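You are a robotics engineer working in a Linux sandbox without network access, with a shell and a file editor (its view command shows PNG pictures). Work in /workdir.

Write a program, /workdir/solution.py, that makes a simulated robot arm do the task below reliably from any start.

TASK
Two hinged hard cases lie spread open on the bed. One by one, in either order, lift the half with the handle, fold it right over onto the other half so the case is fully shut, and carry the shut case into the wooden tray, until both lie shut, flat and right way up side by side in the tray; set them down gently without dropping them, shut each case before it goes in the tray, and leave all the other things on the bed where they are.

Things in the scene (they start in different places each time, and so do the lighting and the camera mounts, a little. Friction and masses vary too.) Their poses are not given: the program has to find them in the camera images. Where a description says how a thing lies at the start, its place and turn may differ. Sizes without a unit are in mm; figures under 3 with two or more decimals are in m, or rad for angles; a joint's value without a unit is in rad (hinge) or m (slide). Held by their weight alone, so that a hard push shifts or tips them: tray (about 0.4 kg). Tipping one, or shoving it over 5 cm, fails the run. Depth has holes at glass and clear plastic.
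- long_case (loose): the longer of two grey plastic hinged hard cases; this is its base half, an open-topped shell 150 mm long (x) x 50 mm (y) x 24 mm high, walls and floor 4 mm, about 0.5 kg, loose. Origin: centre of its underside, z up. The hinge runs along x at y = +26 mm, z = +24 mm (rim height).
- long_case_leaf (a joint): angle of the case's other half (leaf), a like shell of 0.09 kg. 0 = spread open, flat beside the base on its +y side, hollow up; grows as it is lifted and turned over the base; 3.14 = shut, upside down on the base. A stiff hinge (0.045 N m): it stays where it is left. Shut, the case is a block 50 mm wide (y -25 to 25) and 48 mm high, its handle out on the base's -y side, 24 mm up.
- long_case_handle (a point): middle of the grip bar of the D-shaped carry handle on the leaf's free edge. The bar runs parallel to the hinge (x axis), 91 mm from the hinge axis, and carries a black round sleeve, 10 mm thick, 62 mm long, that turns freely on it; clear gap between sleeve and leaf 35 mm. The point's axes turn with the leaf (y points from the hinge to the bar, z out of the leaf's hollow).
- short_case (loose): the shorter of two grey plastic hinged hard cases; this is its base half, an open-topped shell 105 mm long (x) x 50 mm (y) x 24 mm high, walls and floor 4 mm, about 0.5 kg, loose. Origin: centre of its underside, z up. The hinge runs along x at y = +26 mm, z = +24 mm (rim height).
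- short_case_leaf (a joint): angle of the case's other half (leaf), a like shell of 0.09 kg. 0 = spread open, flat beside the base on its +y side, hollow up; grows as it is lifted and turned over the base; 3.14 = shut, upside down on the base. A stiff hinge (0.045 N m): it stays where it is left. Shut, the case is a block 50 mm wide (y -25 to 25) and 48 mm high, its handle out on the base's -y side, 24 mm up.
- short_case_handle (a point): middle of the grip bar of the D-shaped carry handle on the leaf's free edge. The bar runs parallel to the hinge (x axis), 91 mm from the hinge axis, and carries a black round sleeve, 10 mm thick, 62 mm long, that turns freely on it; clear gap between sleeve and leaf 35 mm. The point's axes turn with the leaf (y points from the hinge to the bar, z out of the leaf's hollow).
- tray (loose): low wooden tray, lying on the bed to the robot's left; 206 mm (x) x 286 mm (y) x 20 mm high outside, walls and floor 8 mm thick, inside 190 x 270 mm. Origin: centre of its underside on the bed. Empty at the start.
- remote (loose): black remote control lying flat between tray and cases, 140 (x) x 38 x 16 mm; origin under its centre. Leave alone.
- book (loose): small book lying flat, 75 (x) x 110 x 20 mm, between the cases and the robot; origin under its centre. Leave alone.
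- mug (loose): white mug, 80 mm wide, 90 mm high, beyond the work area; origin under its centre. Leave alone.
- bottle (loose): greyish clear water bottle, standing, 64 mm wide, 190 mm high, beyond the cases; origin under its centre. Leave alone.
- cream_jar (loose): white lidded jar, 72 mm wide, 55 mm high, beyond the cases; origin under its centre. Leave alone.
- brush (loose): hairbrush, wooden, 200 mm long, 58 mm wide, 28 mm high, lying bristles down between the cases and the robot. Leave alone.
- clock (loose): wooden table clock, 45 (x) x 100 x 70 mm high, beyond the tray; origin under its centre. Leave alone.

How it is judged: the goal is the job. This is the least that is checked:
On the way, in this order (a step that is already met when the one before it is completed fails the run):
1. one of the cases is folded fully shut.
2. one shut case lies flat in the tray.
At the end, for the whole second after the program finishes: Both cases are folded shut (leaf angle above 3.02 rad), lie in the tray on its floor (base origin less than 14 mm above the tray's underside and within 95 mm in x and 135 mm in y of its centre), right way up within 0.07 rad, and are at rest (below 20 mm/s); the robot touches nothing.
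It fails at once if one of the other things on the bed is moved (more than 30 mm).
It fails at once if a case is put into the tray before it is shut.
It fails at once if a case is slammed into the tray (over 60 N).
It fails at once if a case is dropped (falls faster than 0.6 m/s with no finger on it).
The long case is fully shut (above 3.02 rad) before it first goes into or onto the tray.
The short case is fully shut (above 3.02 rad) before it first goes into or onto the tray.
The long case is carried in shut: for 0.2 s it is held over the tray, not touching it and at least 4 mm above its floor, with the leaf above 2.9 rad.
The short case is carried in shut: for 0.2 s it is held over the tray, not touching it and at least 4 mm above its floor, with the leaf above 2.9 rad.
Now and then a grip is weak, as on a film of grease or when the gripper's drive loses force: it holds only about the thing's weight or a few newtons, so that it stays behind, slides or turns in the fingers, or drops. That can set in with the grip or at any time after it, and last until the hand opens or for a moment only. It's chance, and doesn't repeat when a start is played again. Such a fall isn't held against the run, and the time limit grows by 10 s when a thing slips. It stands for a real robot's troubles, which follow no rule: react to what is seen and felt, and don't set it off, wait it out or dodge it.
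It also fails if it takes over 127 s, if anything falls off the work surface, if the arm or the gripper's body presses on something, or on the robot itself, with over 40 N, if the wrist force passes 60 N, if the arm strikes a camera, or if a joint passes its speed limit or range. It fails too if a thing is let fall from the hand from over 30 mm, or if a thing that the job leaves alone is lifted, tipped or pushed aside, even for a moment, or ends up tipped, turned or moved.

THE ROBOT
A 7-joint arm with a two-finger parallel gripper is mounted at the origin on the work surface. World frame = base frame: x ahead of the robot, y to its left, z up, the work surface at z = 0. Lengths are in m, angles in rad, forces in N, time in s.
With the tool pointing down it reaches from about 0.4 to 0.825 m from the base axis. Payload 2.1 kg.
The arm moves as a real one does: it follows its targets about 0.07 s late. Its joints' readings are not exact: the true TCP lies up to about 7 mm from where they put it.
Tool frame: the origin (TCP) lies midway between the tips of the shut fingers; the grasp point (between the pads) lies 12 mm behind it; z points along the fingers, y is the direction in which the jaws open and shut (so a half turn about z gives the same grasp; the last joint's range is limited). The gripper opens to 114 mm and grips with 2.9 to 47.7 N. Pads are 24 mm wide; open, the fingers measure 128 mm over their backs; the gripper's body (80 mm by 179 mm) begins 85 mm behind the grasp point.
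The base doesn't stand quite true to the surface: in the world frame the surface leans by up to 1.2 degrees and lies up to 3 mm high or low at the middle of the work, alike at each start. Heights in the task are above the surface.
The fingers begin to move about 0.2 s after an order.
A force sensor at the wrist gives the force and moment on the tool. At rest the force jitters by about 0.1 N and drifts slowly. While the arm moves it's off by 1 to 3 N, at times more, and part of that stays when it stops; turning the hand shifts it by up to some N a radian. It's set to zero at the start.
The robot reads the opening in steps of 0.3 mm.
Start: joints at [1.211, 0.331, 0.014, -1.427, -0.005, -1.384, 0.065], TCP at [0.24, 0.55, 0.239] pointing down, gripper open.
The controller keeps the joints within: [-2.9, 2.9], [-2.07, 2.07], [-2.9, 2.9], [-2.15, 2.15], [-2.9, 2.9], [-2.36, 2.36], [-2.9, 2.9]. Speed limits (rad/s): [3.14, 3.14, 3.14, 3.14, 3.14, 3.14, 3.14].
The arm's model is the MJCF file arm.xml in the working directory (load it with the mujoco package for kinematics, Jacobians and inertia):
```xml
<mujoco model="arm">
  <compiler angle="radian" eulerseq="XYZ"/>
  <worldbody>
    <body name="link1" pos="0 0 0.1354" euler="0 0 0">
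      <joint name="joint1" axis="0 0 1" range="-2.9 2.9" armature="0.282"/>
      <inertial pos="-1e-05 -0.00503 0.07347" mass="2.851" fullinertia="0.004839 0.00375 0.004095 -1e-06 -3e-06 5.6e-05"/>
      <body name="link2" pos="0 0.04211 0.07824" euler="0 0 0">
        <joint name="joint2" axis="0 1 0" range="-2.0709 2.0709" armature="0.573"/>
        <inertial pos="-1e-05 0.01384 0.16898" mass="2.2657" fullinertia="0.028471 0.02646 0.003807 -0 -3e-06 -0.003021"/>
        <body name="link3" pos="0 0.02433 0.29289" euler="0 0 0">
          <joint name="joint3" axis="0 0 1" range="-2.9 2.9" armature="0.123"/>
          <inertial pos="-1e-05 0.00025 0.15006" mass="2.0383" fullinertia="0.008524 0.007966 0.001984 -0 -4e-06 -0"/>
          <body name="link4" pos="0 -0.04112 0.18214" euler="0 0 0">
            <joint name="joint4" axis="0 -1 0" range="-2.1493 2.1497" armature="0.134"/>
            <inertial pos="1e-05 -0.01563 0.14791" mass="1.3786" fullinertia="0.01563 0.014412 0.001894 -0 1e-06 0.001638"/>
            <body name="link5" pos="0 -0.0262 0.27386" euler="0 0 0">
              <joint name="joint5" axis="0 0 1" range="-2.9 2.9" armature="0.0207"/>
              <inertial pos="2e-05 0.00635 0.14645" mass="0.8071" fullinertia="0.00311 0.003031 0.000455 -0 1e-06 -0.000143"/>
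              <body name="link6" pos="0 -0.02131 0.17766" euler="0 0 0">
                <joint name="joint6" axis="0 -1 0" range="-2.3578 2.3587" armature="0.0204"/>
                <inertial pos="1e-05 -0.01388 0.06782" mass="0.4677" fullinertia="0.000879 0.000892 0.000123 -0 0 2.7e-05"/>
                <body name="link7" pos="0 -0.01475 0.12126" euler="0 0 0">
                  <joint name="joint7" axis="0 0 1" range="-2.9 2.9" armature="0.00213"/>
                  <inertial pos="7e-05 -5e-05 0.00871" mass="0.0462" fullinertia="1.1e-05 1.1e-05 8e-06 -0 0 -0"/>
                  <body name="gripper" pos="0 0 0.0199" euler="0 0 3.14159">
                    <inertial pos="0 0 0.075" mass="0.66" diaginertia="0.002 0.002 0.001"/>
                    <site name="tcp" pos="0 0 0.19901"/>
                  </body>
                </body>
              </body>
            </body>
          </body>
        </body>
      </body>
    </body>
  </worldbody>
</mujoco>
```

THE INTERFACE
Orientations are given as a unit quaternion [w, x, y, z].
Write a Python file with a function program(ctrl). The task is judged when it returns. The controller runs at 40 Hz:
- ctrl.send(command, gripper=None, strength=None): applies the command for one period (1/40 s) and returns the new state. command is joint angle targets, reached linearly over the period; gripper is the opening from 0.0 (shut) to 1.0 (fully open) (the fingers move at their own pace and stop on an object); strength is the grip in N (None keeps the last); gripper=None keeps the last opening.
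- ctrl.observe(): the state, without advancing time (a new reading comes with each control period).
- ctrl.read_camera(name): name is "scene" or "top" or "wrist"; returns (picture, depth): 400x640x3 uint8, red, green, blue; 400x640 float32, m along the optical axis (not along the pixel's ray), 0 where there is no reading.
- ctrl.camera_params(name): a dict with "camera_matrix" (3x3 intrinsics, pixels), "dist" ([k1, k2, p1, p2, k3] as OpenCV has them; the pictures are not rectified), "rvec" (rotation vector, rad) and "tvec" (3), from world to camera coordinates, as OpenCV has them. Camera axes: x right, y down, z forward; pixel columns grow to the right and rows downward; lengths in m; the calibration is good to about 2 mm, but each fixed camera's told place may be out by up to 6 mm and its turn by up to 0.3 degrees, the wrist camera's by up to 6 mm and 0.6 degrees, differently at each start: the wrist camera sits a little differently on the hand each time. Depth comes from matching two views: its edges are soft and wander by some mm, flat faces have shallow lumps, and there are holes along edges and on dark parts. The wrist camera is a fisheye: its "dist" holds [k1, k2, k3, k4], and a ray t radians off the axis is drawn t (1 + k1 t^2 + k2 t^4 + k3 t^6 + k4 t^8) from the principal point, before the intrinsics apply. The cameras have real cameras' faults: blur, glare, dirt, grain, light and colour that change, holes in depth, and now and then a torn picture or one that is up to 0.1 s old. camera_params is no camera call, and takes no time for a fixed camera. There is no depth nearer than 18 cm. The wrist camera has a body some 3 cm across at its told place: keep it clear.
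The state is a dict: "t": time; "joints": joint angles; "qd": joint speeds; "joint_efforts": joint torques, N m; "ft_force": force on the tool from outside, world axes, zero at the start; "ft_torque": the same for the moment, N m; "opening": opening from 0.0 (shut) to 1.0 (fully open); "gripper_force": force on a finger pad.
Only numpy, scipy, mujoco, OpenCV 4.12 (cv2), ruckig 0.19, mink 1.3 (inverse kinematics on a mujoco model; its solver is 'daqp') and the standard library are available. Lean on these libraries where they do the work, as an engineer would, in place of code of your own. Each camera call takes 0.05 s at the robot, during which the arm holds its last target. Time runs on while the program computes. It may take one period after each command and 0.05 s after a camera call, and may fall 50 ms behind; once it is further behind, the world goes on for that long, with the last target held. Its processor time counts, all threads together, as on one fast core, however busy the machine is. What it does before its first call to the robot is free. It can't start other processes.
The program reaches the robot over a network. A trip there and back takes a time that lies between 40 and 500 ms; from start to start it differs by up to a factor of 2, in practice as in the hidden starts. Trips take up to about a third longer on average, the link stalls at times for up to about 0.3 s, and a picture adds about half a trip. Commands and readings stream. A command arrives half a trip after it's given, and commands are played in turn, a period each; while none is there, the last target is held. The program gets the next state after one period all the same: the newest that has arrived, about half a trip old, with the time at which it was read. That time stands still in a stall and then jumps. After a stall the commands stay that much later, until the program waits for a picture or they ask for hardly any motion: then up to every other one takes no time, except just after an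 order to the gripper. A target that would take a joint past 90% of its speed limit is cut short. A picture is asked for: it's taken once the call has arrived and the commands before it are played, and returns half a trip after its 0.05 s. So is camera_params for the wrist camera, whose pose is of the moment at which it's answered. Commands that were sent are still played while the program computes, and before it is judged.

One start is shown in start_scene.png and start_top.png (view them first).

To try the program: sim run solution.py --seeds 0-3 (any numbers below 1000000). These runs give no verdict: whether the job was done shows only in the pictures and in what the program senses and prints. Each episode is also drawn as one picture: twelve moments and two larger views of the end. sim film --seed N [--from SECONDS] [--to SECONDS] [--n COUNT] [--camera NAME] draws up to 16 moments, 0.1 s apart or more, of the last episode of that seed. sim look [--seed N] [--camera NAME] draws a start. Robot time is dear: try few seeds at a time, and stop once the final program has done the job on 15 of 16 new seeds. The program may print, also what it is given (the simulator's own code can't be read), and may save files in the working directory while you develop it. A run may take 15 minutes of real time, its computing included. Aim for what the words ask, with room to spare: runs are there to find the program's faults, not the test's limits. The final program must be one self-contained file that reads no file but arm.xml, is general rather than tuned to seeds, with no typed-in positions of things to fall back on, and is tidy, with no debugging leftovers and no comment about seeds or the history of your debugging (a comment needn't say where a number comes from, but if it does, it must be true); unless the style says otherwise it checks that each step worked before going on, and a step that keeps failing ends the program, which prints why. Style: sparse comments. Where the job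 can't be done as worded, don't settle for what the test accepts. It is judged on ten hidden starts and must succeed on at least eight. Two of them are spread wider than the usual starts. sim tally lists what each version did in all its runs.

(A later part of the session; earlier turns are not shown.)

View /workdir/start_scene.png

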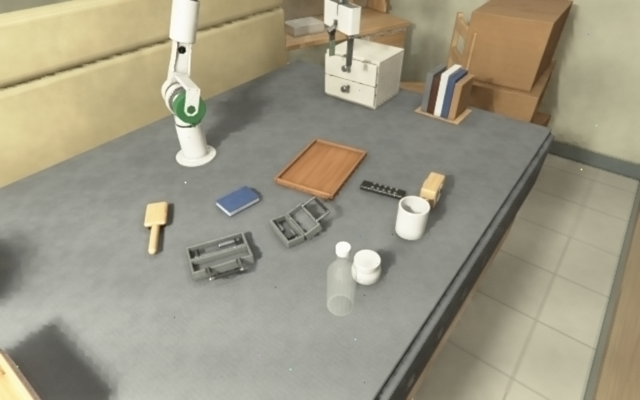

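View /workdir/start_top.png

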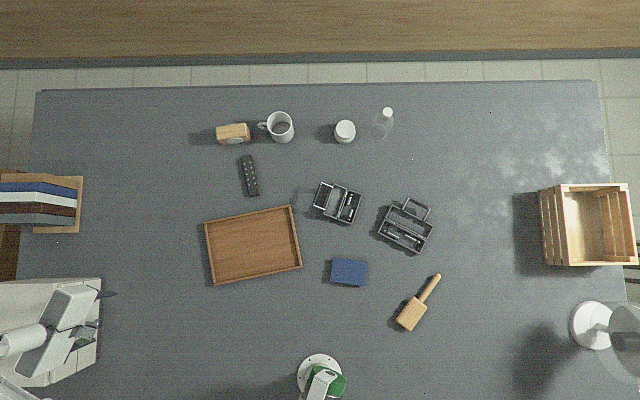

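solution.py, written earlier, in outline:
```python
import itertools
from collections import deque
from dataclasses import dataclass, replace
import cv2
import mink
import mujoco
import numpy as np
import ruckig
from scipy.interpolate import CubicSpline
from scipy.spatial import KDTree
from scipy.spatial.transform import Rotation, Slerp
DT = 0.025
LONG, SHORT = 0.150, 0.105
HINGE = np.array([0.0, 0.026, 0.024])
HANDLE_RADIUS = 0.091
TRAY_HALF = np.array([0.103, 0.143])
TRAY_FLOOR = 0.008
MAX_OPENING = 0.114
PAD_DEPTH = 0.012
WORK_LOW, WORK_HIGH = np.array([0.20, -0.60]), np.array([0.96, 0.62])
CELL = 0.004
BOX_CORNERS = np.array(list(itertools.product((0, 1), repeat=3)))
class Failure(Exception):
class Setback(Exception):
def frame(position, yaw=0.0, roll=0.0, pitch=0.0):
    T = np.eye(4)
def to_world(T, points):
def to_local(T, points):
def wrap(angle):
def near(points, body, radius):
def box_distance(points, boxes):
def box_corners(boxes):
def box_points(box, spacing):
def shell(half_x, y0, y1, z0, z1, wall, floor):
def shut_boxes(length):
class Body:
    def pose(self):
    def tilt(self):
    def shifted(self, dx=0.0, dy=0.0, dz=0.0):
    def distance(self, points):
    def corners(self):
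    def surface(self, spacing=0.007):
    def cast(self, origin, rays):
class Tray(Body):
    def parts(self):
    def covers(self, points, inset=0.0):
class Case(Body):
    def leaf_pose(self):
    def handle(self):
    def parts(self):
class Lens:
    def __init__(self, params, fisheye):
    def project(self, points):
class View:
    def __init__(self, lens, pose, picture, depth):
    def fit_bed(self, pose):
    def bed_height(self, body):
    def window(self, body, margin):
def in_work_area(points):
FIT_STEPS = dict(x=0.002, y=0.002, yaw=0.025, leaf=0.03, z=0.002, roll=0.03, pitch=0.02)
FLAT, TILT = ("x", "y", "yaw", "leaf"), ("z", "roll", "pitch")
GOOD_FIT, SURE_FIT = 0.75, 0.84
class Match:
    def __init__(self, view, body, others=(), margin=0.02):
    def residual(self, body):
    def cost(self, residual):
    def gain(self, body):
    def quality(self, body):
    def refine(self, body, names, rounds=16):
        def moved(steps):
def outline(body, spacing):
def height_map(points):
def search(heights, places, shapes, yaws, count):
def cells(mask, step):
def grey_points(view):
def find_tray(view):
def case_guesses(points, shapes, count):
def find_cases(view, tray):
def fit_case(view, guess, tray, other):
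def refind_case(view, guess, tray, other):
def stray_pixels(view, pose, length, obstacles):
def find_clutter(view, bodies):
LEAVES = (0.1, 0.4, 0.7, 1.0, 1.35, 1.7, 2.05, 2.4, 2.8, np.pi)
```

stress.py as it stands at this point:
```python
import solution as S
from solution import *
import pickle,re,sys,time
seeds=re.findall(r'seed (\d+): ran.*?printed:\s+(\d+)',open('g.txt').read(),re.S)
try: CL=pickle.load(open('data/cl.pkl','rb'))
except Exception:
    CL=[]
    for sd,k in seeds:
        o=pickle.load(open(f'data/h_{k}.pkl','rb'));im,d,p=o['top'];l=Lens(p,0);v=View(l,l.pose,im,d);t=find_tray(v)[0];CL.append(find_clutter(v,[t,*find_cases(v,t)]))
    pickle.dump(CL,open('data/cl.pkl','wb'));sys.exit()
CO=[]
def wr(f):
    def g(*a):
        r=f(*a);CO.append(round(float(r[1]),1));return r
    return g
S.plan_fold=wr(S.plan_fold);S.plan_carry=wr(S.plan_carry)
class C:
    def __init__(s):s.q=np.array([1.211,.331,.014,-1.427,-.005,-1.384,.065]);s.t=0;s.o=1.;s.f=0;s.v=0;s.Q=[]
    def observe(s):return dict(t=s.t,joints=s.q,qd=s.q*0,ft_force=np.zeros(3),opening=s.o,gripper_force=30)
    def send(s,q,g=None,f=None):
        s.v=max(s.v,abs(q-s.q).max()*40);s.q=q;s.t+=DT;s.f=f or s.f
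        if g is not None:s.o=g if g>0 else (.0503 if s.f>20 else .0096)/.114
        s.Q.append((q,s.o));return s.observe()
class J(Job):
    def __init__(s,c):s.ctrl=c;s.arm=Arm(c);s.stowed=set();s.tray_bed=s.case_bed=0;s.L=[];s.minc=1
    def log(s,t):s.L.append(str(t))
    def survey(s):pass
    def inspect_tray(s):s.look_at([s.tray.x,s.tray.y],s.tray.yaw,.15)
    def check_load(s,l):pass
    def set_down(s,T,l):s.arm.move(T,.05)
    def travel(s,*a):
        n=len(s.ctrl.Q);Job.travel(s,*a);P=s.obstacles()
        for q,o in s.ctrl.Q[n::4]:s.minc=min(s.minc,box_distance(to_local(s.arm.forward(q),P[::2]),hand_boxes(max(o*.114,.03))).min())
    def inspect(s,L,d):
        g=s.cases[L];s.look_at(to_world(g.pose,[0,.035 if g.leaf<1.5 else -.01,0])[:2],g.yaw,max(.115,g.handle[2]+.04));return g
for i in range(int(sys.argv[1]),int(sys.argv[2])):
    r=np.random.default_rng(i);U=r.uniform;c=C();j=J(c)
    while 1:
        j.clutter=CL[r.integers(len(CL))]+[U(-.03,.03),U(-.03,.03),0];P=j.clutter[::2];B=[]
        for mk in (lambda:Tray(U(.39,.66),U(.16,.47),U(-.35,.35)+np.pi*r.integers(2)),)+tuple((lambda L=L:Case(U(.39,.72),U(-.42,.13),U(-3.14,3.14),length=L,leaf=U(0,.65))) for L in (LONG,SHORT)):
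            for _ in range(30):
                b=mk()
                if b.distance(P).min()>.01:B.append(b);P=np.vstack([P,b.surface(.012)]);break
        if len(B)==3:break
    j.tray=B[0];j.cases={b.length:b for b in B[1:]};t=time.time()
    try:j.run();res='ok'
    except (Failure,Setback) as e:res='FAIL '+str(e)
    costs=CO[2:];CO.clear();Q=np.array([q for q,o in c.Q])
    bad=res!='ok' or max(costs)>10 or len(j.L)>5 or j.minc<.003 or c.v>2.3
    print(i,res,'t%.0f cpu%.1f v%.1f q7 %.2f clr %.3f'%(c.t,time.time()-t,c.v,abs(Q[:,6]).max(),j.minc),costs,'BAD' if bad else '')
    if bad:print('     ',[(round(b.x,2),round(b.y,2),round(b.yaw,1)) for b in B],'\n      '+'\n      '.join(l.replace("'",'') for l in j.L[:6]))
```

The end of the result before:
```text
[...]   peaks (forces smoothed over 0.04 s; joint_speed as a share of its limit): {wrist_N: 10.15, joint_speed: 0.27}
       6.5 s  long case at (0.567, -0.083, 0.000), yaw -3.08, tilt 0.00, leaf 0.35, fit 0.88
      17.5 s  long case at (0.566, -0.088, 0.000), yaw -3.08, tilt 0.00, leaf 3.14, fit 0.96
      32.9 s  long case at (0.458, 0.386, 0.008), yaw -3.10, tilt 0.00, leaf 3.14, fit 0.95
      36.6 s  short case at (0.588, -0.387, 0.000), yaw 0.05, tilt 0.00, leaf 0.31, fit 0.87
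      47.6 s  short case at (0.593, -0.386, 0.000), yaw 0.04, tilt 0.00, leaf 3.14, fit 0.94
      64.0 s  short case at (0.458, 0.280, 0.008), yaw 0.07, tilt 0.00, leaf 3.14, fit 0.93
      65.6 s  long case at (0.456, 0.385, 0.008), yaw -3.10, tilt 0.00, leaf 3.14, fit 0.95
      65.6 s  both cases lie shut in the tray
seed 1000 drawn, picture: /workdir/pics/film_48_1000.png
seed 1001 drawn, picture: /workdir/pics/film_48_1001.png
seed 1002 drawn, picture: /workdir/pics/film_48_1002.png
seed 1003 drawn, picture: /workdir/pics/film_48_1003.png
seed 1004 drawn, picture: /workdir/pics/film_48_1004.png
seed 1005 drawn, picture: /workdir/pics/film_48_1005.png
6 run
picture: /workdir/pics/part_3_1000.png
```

```bash
cd /workdir; cat > ov.py <<'E'
import sys,subprocess,cv2,numpy as np
out=[]
for sd in sys.argv[1:]:
    f=subprocess.run(f'sim film --seed {sd} --camera top --n 2',shell=True,capture_output=True,text=True).stdout.split()[-1]
    I=cv2.imread(f);h,w=I.shape[:2]
    if sd==sys.argv[1]:print(I.shape)
    cv2.imwrite(f'data/ov_{sd}.png',I)
E
python ov.py 1000
```

View /workdir/pics/part_3_1000.png

```bash
cd /workdir; sed 's/U(.39,.66),U(.16,.47)/U(.31,.45),U(.14,.5)/; s/U(.39,.72),U(-.42,.13)/U(.34,.75),U(-.46,.15)/; s/U(0,.65)/U(0,.9)/' stress.py > stress2.py; export OMP_NUM_THREADS=1 OPENBLAS_NUM_THREADS=1; for k in 0 1 2 3; do python stress2.py $((k*25+300)) $((k*25+325)) > s$k.txt & done; wait; cat s?.txt | grep -c ' ok'; cat s?.txt | grep -A1 -E 'BAD' | cut -c1-170 | sed 's/np.float64//'
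```

```text
(450, 1200, 3)
```

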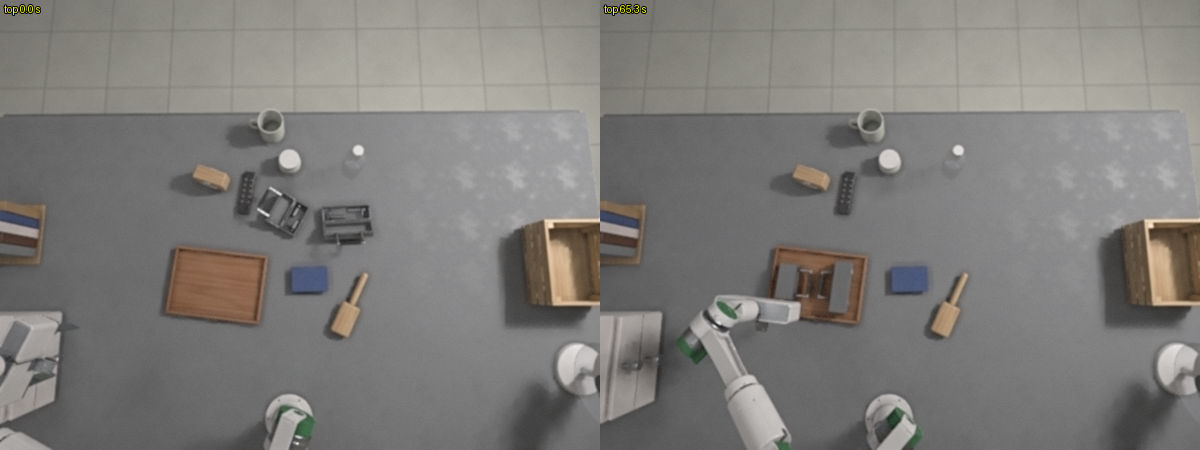

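```text
100
315 ok t49 cpu8.1 v1.6 q7 1.65 clr 0.012 [0.0, 3.9, 56.0, 6.6] BAD
      [(0.41, 0.5, (3.3)), (0.43, -0.38, 1.0), (0.7, 0.12, 3.0)] 
--
357 ok t57 cpu5.1 v1.6 q7 2.58 clr 0.013 [0.0, 2.2, 4.6, 11.0] BAD
      [(0.42, 0.29, (0.3)), (0.75, -0.42, -3.1), (0.46, -0.4, 0.9)]
```

```bash
cd /workdir; cat > t12.py <<'E'
from solution import *
import glob,pickle
for f in glob.glob('data/r_*')[:6]:
    st,im,par=pickle.load(open(f,'rb'));l=Lens(par['top'],0);v=View(l,l.pose,*im[0][1]);P=v.points[v.valid];P=P[(P[:,2]>.04)&(P[:,2]<.22)&(P[:,0]>.1)&(P[:,0]<.9)]
    R=P[P[:,1]<-.5];print('right nearest y',np.sort(R[:,1])[-30].round(2),end=' ')
    l=Lens(par['wrist'],1);
    o=pickle.load(open(glob.glob('data/g_*')[0],'rb'))
    L=P[(P[:,1]>.55)&(P[:,0]>.4)];print('left far',np.sort(L[:,1])[30].round(2))
for f in glob.glob('data/g_*'):
    o=pickle.load(open(f,'rb'));im,d,p=o['scene'][0];l=Lens(p,0);v=View(l,l.pose,im,d);P=v.points[v.valid];P=P[(P[:,2]>.04)&(P[:,2]<.2)&(P[:,0]>-.2)&(P[:,0]<.4)&(P[:,1]>.5)&(P[:,1]<1)]
    print('cabinet',np.percentile(P,[1,99],axis=0).round(2).tolist())
E
python t12.py
```

```bash
cd /workdir; sim run solution.py --seeds 1006-1015 > f2.txt 2>&1; sed "s/'//g" f2.txt | grep -vE 'folding|carrying|printed|drawn' | cut -c1-130
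```

```text
right nearest y -0.72 left far 0.79
right nearest y -0.72 left far 0.79
right nearest y -0.73 left far 0.79
right nearest y -0.72 left far 0.8
right nearest y -0.72 left far 0.78
right nearest y -0.72 left far 0.8
cabinet [[0.05, 0.65, 0.04], [0.32, 0.92, 0.2]]
cabinet [[0.04, 0.66, 0.04], [0.31, 0.91, 0.2]]
cabinet [[0.05, 0.66, 0.04], [0.31, 0.91, 0.2]]
```

```text
seed 1006: ran (70.55 s, 1.43 s of it while the program computed)
  peaks (forces smoothed over 0.04 s; joint_speed as a share of its limit): {wrist_N: 11.68, joint_speed: 0.23}
       6.9 s  short case at (0.701, -0.052, 0.000), yaw 2.79, tilt 0.00, leaf 0.51, fit 0.87
      19.2 s  short case at (0.702, -0.053, 0.000), yaw 2.78, tilt 0.00, leaf 3.13, fit 0.94
      35.1 s  short case at (0.596, 0.378, 0.008), yaw 3.03, tilt 0.00, leaf 3.13, fit 0.96
      38.2 s  long case at (0.449, -0.274, 0.000), yaw -1.85, tilt 0.00, leaf 0.33, fit 0.88
      49.8 s  long case at (0.453, -0.273, 0.000), yaw -1.86, tilt 0.00, leaf 3.14, fit 0.95
      67.1 s  long case at (0.583, 0.272, 0.008), yaw -0.11, tilt 0.00, leaf 3.14, fit 0.96
      68.9 s  short case at (0.593, 0.376, 0.008), yaw 3.04, tilt 0.00, leaf 3.14, fit 0.95
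      68.9 s  both cases lie shut in the tray
seed 1007: ran (66.84 s, 2.53 s of it while the program computed)
  peaks (forces smoothed over 0.04 s; joint_speed as a share of its limit): {wrist_N: 8.61, joint_speed: 0.38}
       6.2 s  long case at (0.519, -0.128, 0.000), yaw 0.95, tilt 0.00, leaf 0.38, fit 0.88
      17.3 s  long case at (0.521, -0.124, 0.000), yaw 0.96, tilt 0.00, leaf 3.12, fit 0.95
      33.9 s  long case at (0.509, 0.438, 0.008), yaw 3.01, tilt 0.00, leaf 3.13, fit 0.94
      37.5 s  short case at (0.466, -0.398, 0.000), yaw 1.60, tilt 0.00, leaf 0.60, fit 0.86
      48.0 s  short case at (0.469, -0.398, 0.000), yaw 1.59, tilt 0.00, leaf 3.12, fit 0.94
      63.8 s  short case at (0.492, 0.303, 0.008), yaw 3.02, tilt 0.00, leaf 3.14, fit 0.95
      65.3 s  long case at (0.508, 0.437, 0.008), yaw 3.01, tilt 0.00, leaf 3.14, fit 0.95
      65.3 s  both cases lie shut in the tray
seed 1008: ran (68.26 s, 1.95 s of it while the program computed)
  peaks (forces smoothed over 0.04 s; joint_speed as a share of its limit): {wrist_N: 13.97, joint_speed: 0.47}
       6.3 s  long case at (0.665, -0.087, 0.000), yaw -0.58, tilt 0.00, leaf 0.52, fit 0.88
      17.2 s  long case at (0.669, -0.086, 0.000), yaw -0.59, tilt 0.00, leaf 3.14, fit 0.94
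      34.1 s  long case at (0.428, 0.441, 0.008), yaw -2.94, tilt 0.00, leaf 3.13, fit 0.95
      37.7 s  short case at (0.572, -0.279, 0.000), yaw 2.91, tilt 0.00, leaf 0.33, fit 0.87
      48.8 s  short case at (0.571, -0.281, 0.000), yaw 2.90, tilt 0.00, leaf 3.13, fit 0.94
      65.1 s  short case at (0.454, 0.311, 0.008), yaw -2.93, tilt 0.00, leaf 3.11, fit 0.94
      66.7 s  long case at (0.430, 0.443, 0.008), yaw -2.94, tilt 0.00, leaf 3.12, fit 0.96
      66.7 s  both cases lie shut in the tray
seed 1009: ran (67.28 s, 1.76 s of it while the program computed)
  peaks (forces smoothed over 0.04 s; joint_speed as a share of its limit): {wrist_N: 13.83, joint_speed: 0.47}
       5.9 s  long case at (0.502, 0.032, 0.000), yaw -1.01, tilt 0.00, leaf 0.22, fit 0.88
      17.4 s  long case at (0.505, 0.036, 0.000), yaw -1.02, tilt 0.00, leaf 3.15, fit 0.95
      33.0 s  long case at (0.407, 0.454, 0.008), yaw -0.09, tilt 0.00, leaf 3.15, fit 0.95
      36.6 s  short case at (0.500, -0.248, 0.000), yaw -3.08, tilt 0.00, leaf 0.20, fit 0.86
      47.9 s  short case at (0.498, -0.253, 0.000), yaw -3.09, tilt 0.00, leaf 3.14, fit 0.94
      64.1 s  short case at (0.393, 0.287, 0.008), yaw 3.09, tilt 0.00, leaf 3.14, fit 0.95
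      65.7 s  long case at (0.406, 0.453, 0.008), yaw -0.08, tilt 0.00, leaf 3.14, fit 0.96
      65.7 s  both cases lie shut in the tray
seed 1010: ran (66.49 s, 1.68 s of it while the program computed)
  peaks (forces smoothed over 0.04 s; joint_speed as a share of its limit): {wrist_N: 9.41, joint_speed: 0.25}
       6.0 s  long case at (0.643, 0.091, 0.000), yaw 3.00, tilt 0.00, leaf 0.63, fit 0.88
      16.7 s  long case at (0.645, 0.092, 0.000), yaw 3.00, tilt 0.00, leaf 3.15, fit 0.94
      31.9 s  long case at (0.525, 0.460, 0.008), yaw -2.95, tilt 0.00, leaf 3.14, fit 0.96
      35.1 s  short case at (0.643, -0.215, 0.000), yaw 1.54, tilt 0.00, leaf 0.45, fit 0.87
      48.2 s  short case at (0.573, -0.214, 0.000), yaw 1.53, tilt 0.00, leaf 3.15, fit 0.94
      63.4 s  short case at (0.554, 0.327, 0.008), yaw -2.95, tilt 0.00, leaf 3.14, fit 0.95
      65.0 s  long case at (0.524, 0.459, 0.008), yaw -2.95, tilt 0.00, leaf 3.15, fit 0.96
      65.0 s  both cases lie shut in the tray
seed 1011: ran (68.03 s, 1.7 s of it while the program computed)
  peaks (forces smoothed over 0.04 s; joint_speed as a share of its limit): {wrist_N: 11.29, joint_speed: 0.49}
       6.3 s  long case at (0.562, -0.011, 0.000), yaw 0.32, tilt 0.00, leaf 0.44, fit 0.87
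      17.2 s  long case at (0.565, -0.008, 0.000), yaw 0.32, tilt 0.00, leaf 3.15, fit 0.94
      33.1 s  long case at (0.474, 0.450, 0.008), yaw 2.97, tilt 0.00, leaf 3.14, fit 0.95
      36.9 s  short case at (0.491, -0.344, 0.000), yaw 0.53, tilt 0.00, leaf 0.04, fit 0.86
      48.2 s  short case at (0.495, -0.342, 0.000), yaw 0.54, tilt 0.00, leaf 3.13, fit 0.95
      64.9 s  short case at (0.449, 0.315, 0.008), yaw 2.99, tilt 0.00, leaf 3.14, fit 0.95
      66.5 s  long case at (0.474, 0.449, 0.008), yaw 2.97, tilt 0.00, leaf 3.14, fit 0.95
      66.5 s  both cases lie shut in the tray
seed 1012: ran (67.36 s, 2.08 s of it while the program computed)
  peaks (forces smoothed over 0.04 s; joint_speed as a share of its limit): {wrist_N: 11.7, joint_speed: 0.42}
       5.9 s  long case at (0.444, 0.015, 0.000), yaw -2.75, tilt 0.00, leaf 0.42, fit 0.87
      18.4 s  long case at (0.457, -0.019, 0.000), yaw -2.75, tilt 0.00, leaf 3.15, fit 0.96
      33.8 s  long case at (0.366, 0.463, 0.008), yaw 0.15, tilt 0.00, leaf 3.15, fit 0.95
      37.6 s  short case at (0.480, -0.307, 0.000), yaw -2.39, tilt 0.00, leaf 0.56, fit 0.86
      48.1 s  short case at (0.479, -0.310, 0.000), yaw -2.39, tilt 0.00, leaf 3.14, fit 0.95
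      64.3 s  short case at (0.391, 0.303, 0.008), yaw -2.98, tilt 0.00, leaf 3.13, fit 0.94
      65.9 s  long case at (0.360, 0.466, 0.008), yaw 0.16, tilt 0.00, leaf 3.15, fit 0.96
      65.9 s  both cases lie shut in the tray
seed 1013: ran (72.93 s, 2.65 s of it while the program computed)
  peaks (forces smoothed over 0.04 s; joint_speed as a share of its limit): {wrist_N: 11.79, joint_speed: 0.29}
       6.8 s  short case at (0.606, -0.106, 0.000), yaw 2.02, tilt 0.00, leaf 0.52, fit 0.87
      19.8 s  short case at (0.562, -0.128, 0.000), yaw 2.01, tilt 0.00, leaf 3.13, fit 0.96
      36.9 s  short case at (0.517, 0.409, 0.008), yaw 3.13, tilt 0.00, leaf 3.13, fit 0.95
      40.5 s  long case at (0.455, -0.431, 0.000), yaw 0.55, tilt 0.00, leaf 0.49, fit 0.89
      51.7 s  long case at (0.458, -0.430, 0.000), yaw 0.56, tilt 0.00, leaf 3.13, fit 0.95
      69.6 s  long case at (0.514, 0.272, 0.008), yaw 3.11, tilt 0.00, leaf 3.14, fit 0.96
      71.3 s  short case at (0.515, 0.407, 0.008), yaw 3.11, tilt 0.00, leaf 3.13, fit 0.95
      71.3 s  both cases lie shut in the tray
seed 1014: ran (71.76 s, 1.9 s of it while the program computed)
  peaks (forces smoothed over 0.04 s; joint_speed as a share of its limit): {wrist_N: 14.72, joint_speed: 0.23}
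       6.6 s  long case at (0.611, 0.089, 0.000), yaw 2.61, tilt 0.00, leaf 0.36, fit 0.88
      18.3 s  long case at (0.612, 0.090, 0.000), yaw 2.60, tilt 0.00, leaf 3.15, fit 0.95
      34.5 s  long case at (0.440, 0.386, 0.008), yaw -2.95, tilt 0.00, leaf 3.13, fit 0.96
      37.6 s  short case at (0.576, -0.227, 0.000), yaw 1.56, tilt 0.00, leaf 0.40, fit 0.87
      51.3 s  short case at (0.526, -0.227, 0.000), yaw 1.57, tilt 0.00, leaf 3.13, fit 0.94
      68.3 s  short case at (0.468, 0.253, 0.008), yaw -2.95, tilt 0.00, leaf 3.13, fit 0.95
      70.1 s  long case at (0.438, 0.385, 0.008), yaw -2.96, tilt 0.00, leaf 3.14, fit 0.95
      70.1 s  both cases lie shut in the tray
seed 1015: ran (67.12 s, 2.0 s of it while the program computed)
  peaks (forces smoothed over 0.04 s; joint_speed as a share of its limit): {wrist_N: 11.09, joint_speed: 0.5}
       6.1 s  short case at (0.573, -0.054, 0.000), yaw -1.39, tilt 0.00, leaf 0.45, fit 0.88
      17.0 s  short case at (0.576, -0.051, 0.000), yaw -1.40, tilt 0.00, leaf 3.14, fit 0.94
      32.3 s  short case at (0.479, 0.478, 0.008), yaw -0.17, tilt 0.00, leaf 3.14, fit 0.93
      36.0 s  long case at (0.426, -0.329, 0.000), yaw 0.08, tilt 0.00, leaf 0.48, fit 0.88
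      46.9 s  long case at (0.431, -0.326, 0.000), yaw 0.08, tilt 0.00, leaf 3.14, fit 0.95
      64.0 s  long case at (0.451, 0.314, 0.008), yaw 2.98, tilt 0.00, leaf 3.14, fit 0.95
      65.6 s  short case at (0.478, 0.477, 0.008), yaw -0.17, tilt 0.00, leaf 3.14, fit 0.93
      65.6 s  both cases lie shut in the tray
10 run
```

```bash
cd /workdir; python ov.py $(seq 1000 1015); python -c "
import cv2,numpy as np
o=[]
for s in range(1000,1016):
    I=cv2.imread(f'data/ov_{s}.png');a,b=I[100:370,110:450],I[100:370,710:1050]
    d=np.abs(a.astype(int)-b).max(-1);r=b.copy();m=d>14;r[m]=(r[m]*.6+np.array([255,0,255])*.4).astype(np.uint8)
    r=cv2.resize(r,None,fx=1.45,fy=1.45,interpolation=cv2.INTER_CUBIC);cv2.putText(r,str(s),(5,20),0,.6,(0,255,255),2);o.append(r)
cv2.imwrite('m.png',np.vstack([np.hstack(o[i:i+4]) for i in range(0,16,4)]))"; sim tally solution.py; cmp <(cat p_head.py p_view.py p_fit.py p_plan.py p_arm.py p_job.py) solution.py; grep -nE 'seed|pickle|open\(|print\(' solution.py
```

View /workdir/m.png

```text
(450, 1200, 3)
version 1, grab.py: 3 runs, on seeds 3-5; peak wrist force 0 N, highest fall 0 mm, largest shift of a thing to be left alone 0 mm
version 2, core0.py: 2 runs, on seeds 4-5; peak wrist force 5 N, highest fall 0 mm, largest shift of a thing to be left alone 0 mm
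version 3, grab.py: 19 runs, on seeds 0-2,12-27; peak wrist force 0 N, highest fall 0 mm, largest shift of a thing to be left alone 0 mm
version 4, devrun.py: 5 runs, on seeds 1,12-14,21; peak wrist force 18 N, highest fall 0 mm, largest shift of a thing to be left alone 0 mm
version 5, devrun.py: 6 runs, on seeds 2,5,15,19,24,26; peak wrist force 22 N, highest fall 1 mm, largest shift of a thing to be left alone 0 mm
version 6, devrun.py: 2 runs, on seeds 3,16; peak wrist force 14 N, highest fall 3 mm, largest shift of a thing to be left alone 179 mm
version 7, devrun.py: 2 runs, on seeds 3,16; peak wrist force 16 N, highest fall 9 mm, largest shift of a thing to be left alone 0 mm
version 8, devrun.py: 3 runs, on seeds 16,22,25; peak wrist force 37 N, highest fall 31 mm, largest shift of a thing to be left alone 2 mm
version 9, solution.py as it stands: 16 runs, on seeds 1000-1015; peak wrist force 17 N, highest fall 1 mm, largest shift of a thing to be left alone 0 mm
873:        print(f"{self.arm.state['t']:6.1f} s  {text}")
1168:        print(f"Stopped: {reason}")
```

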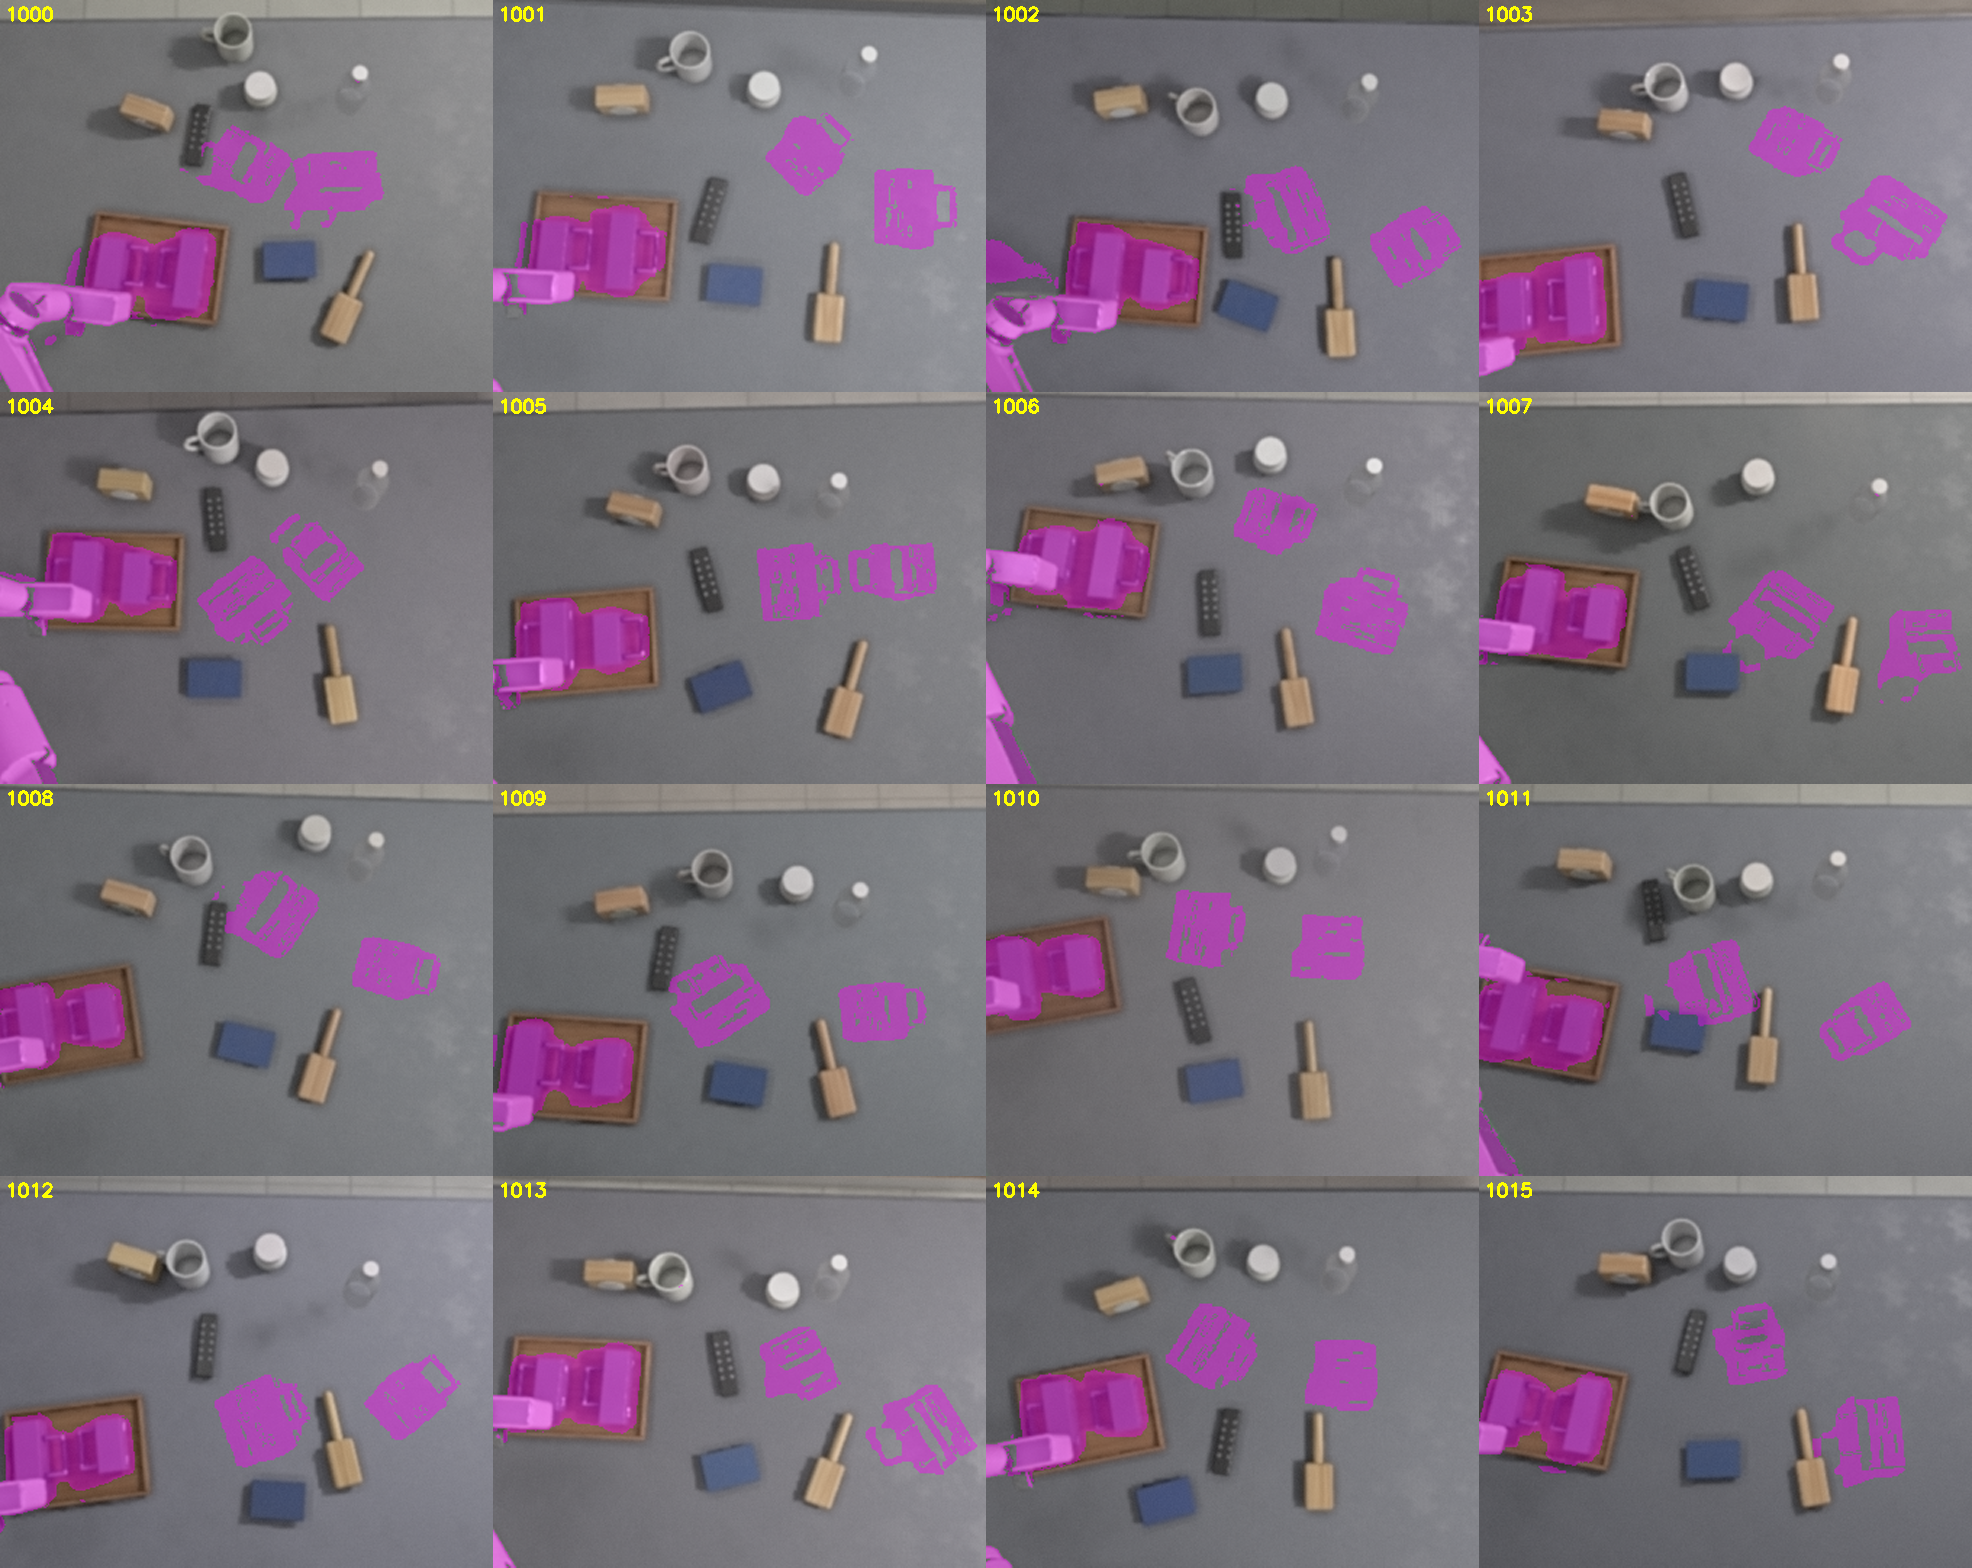

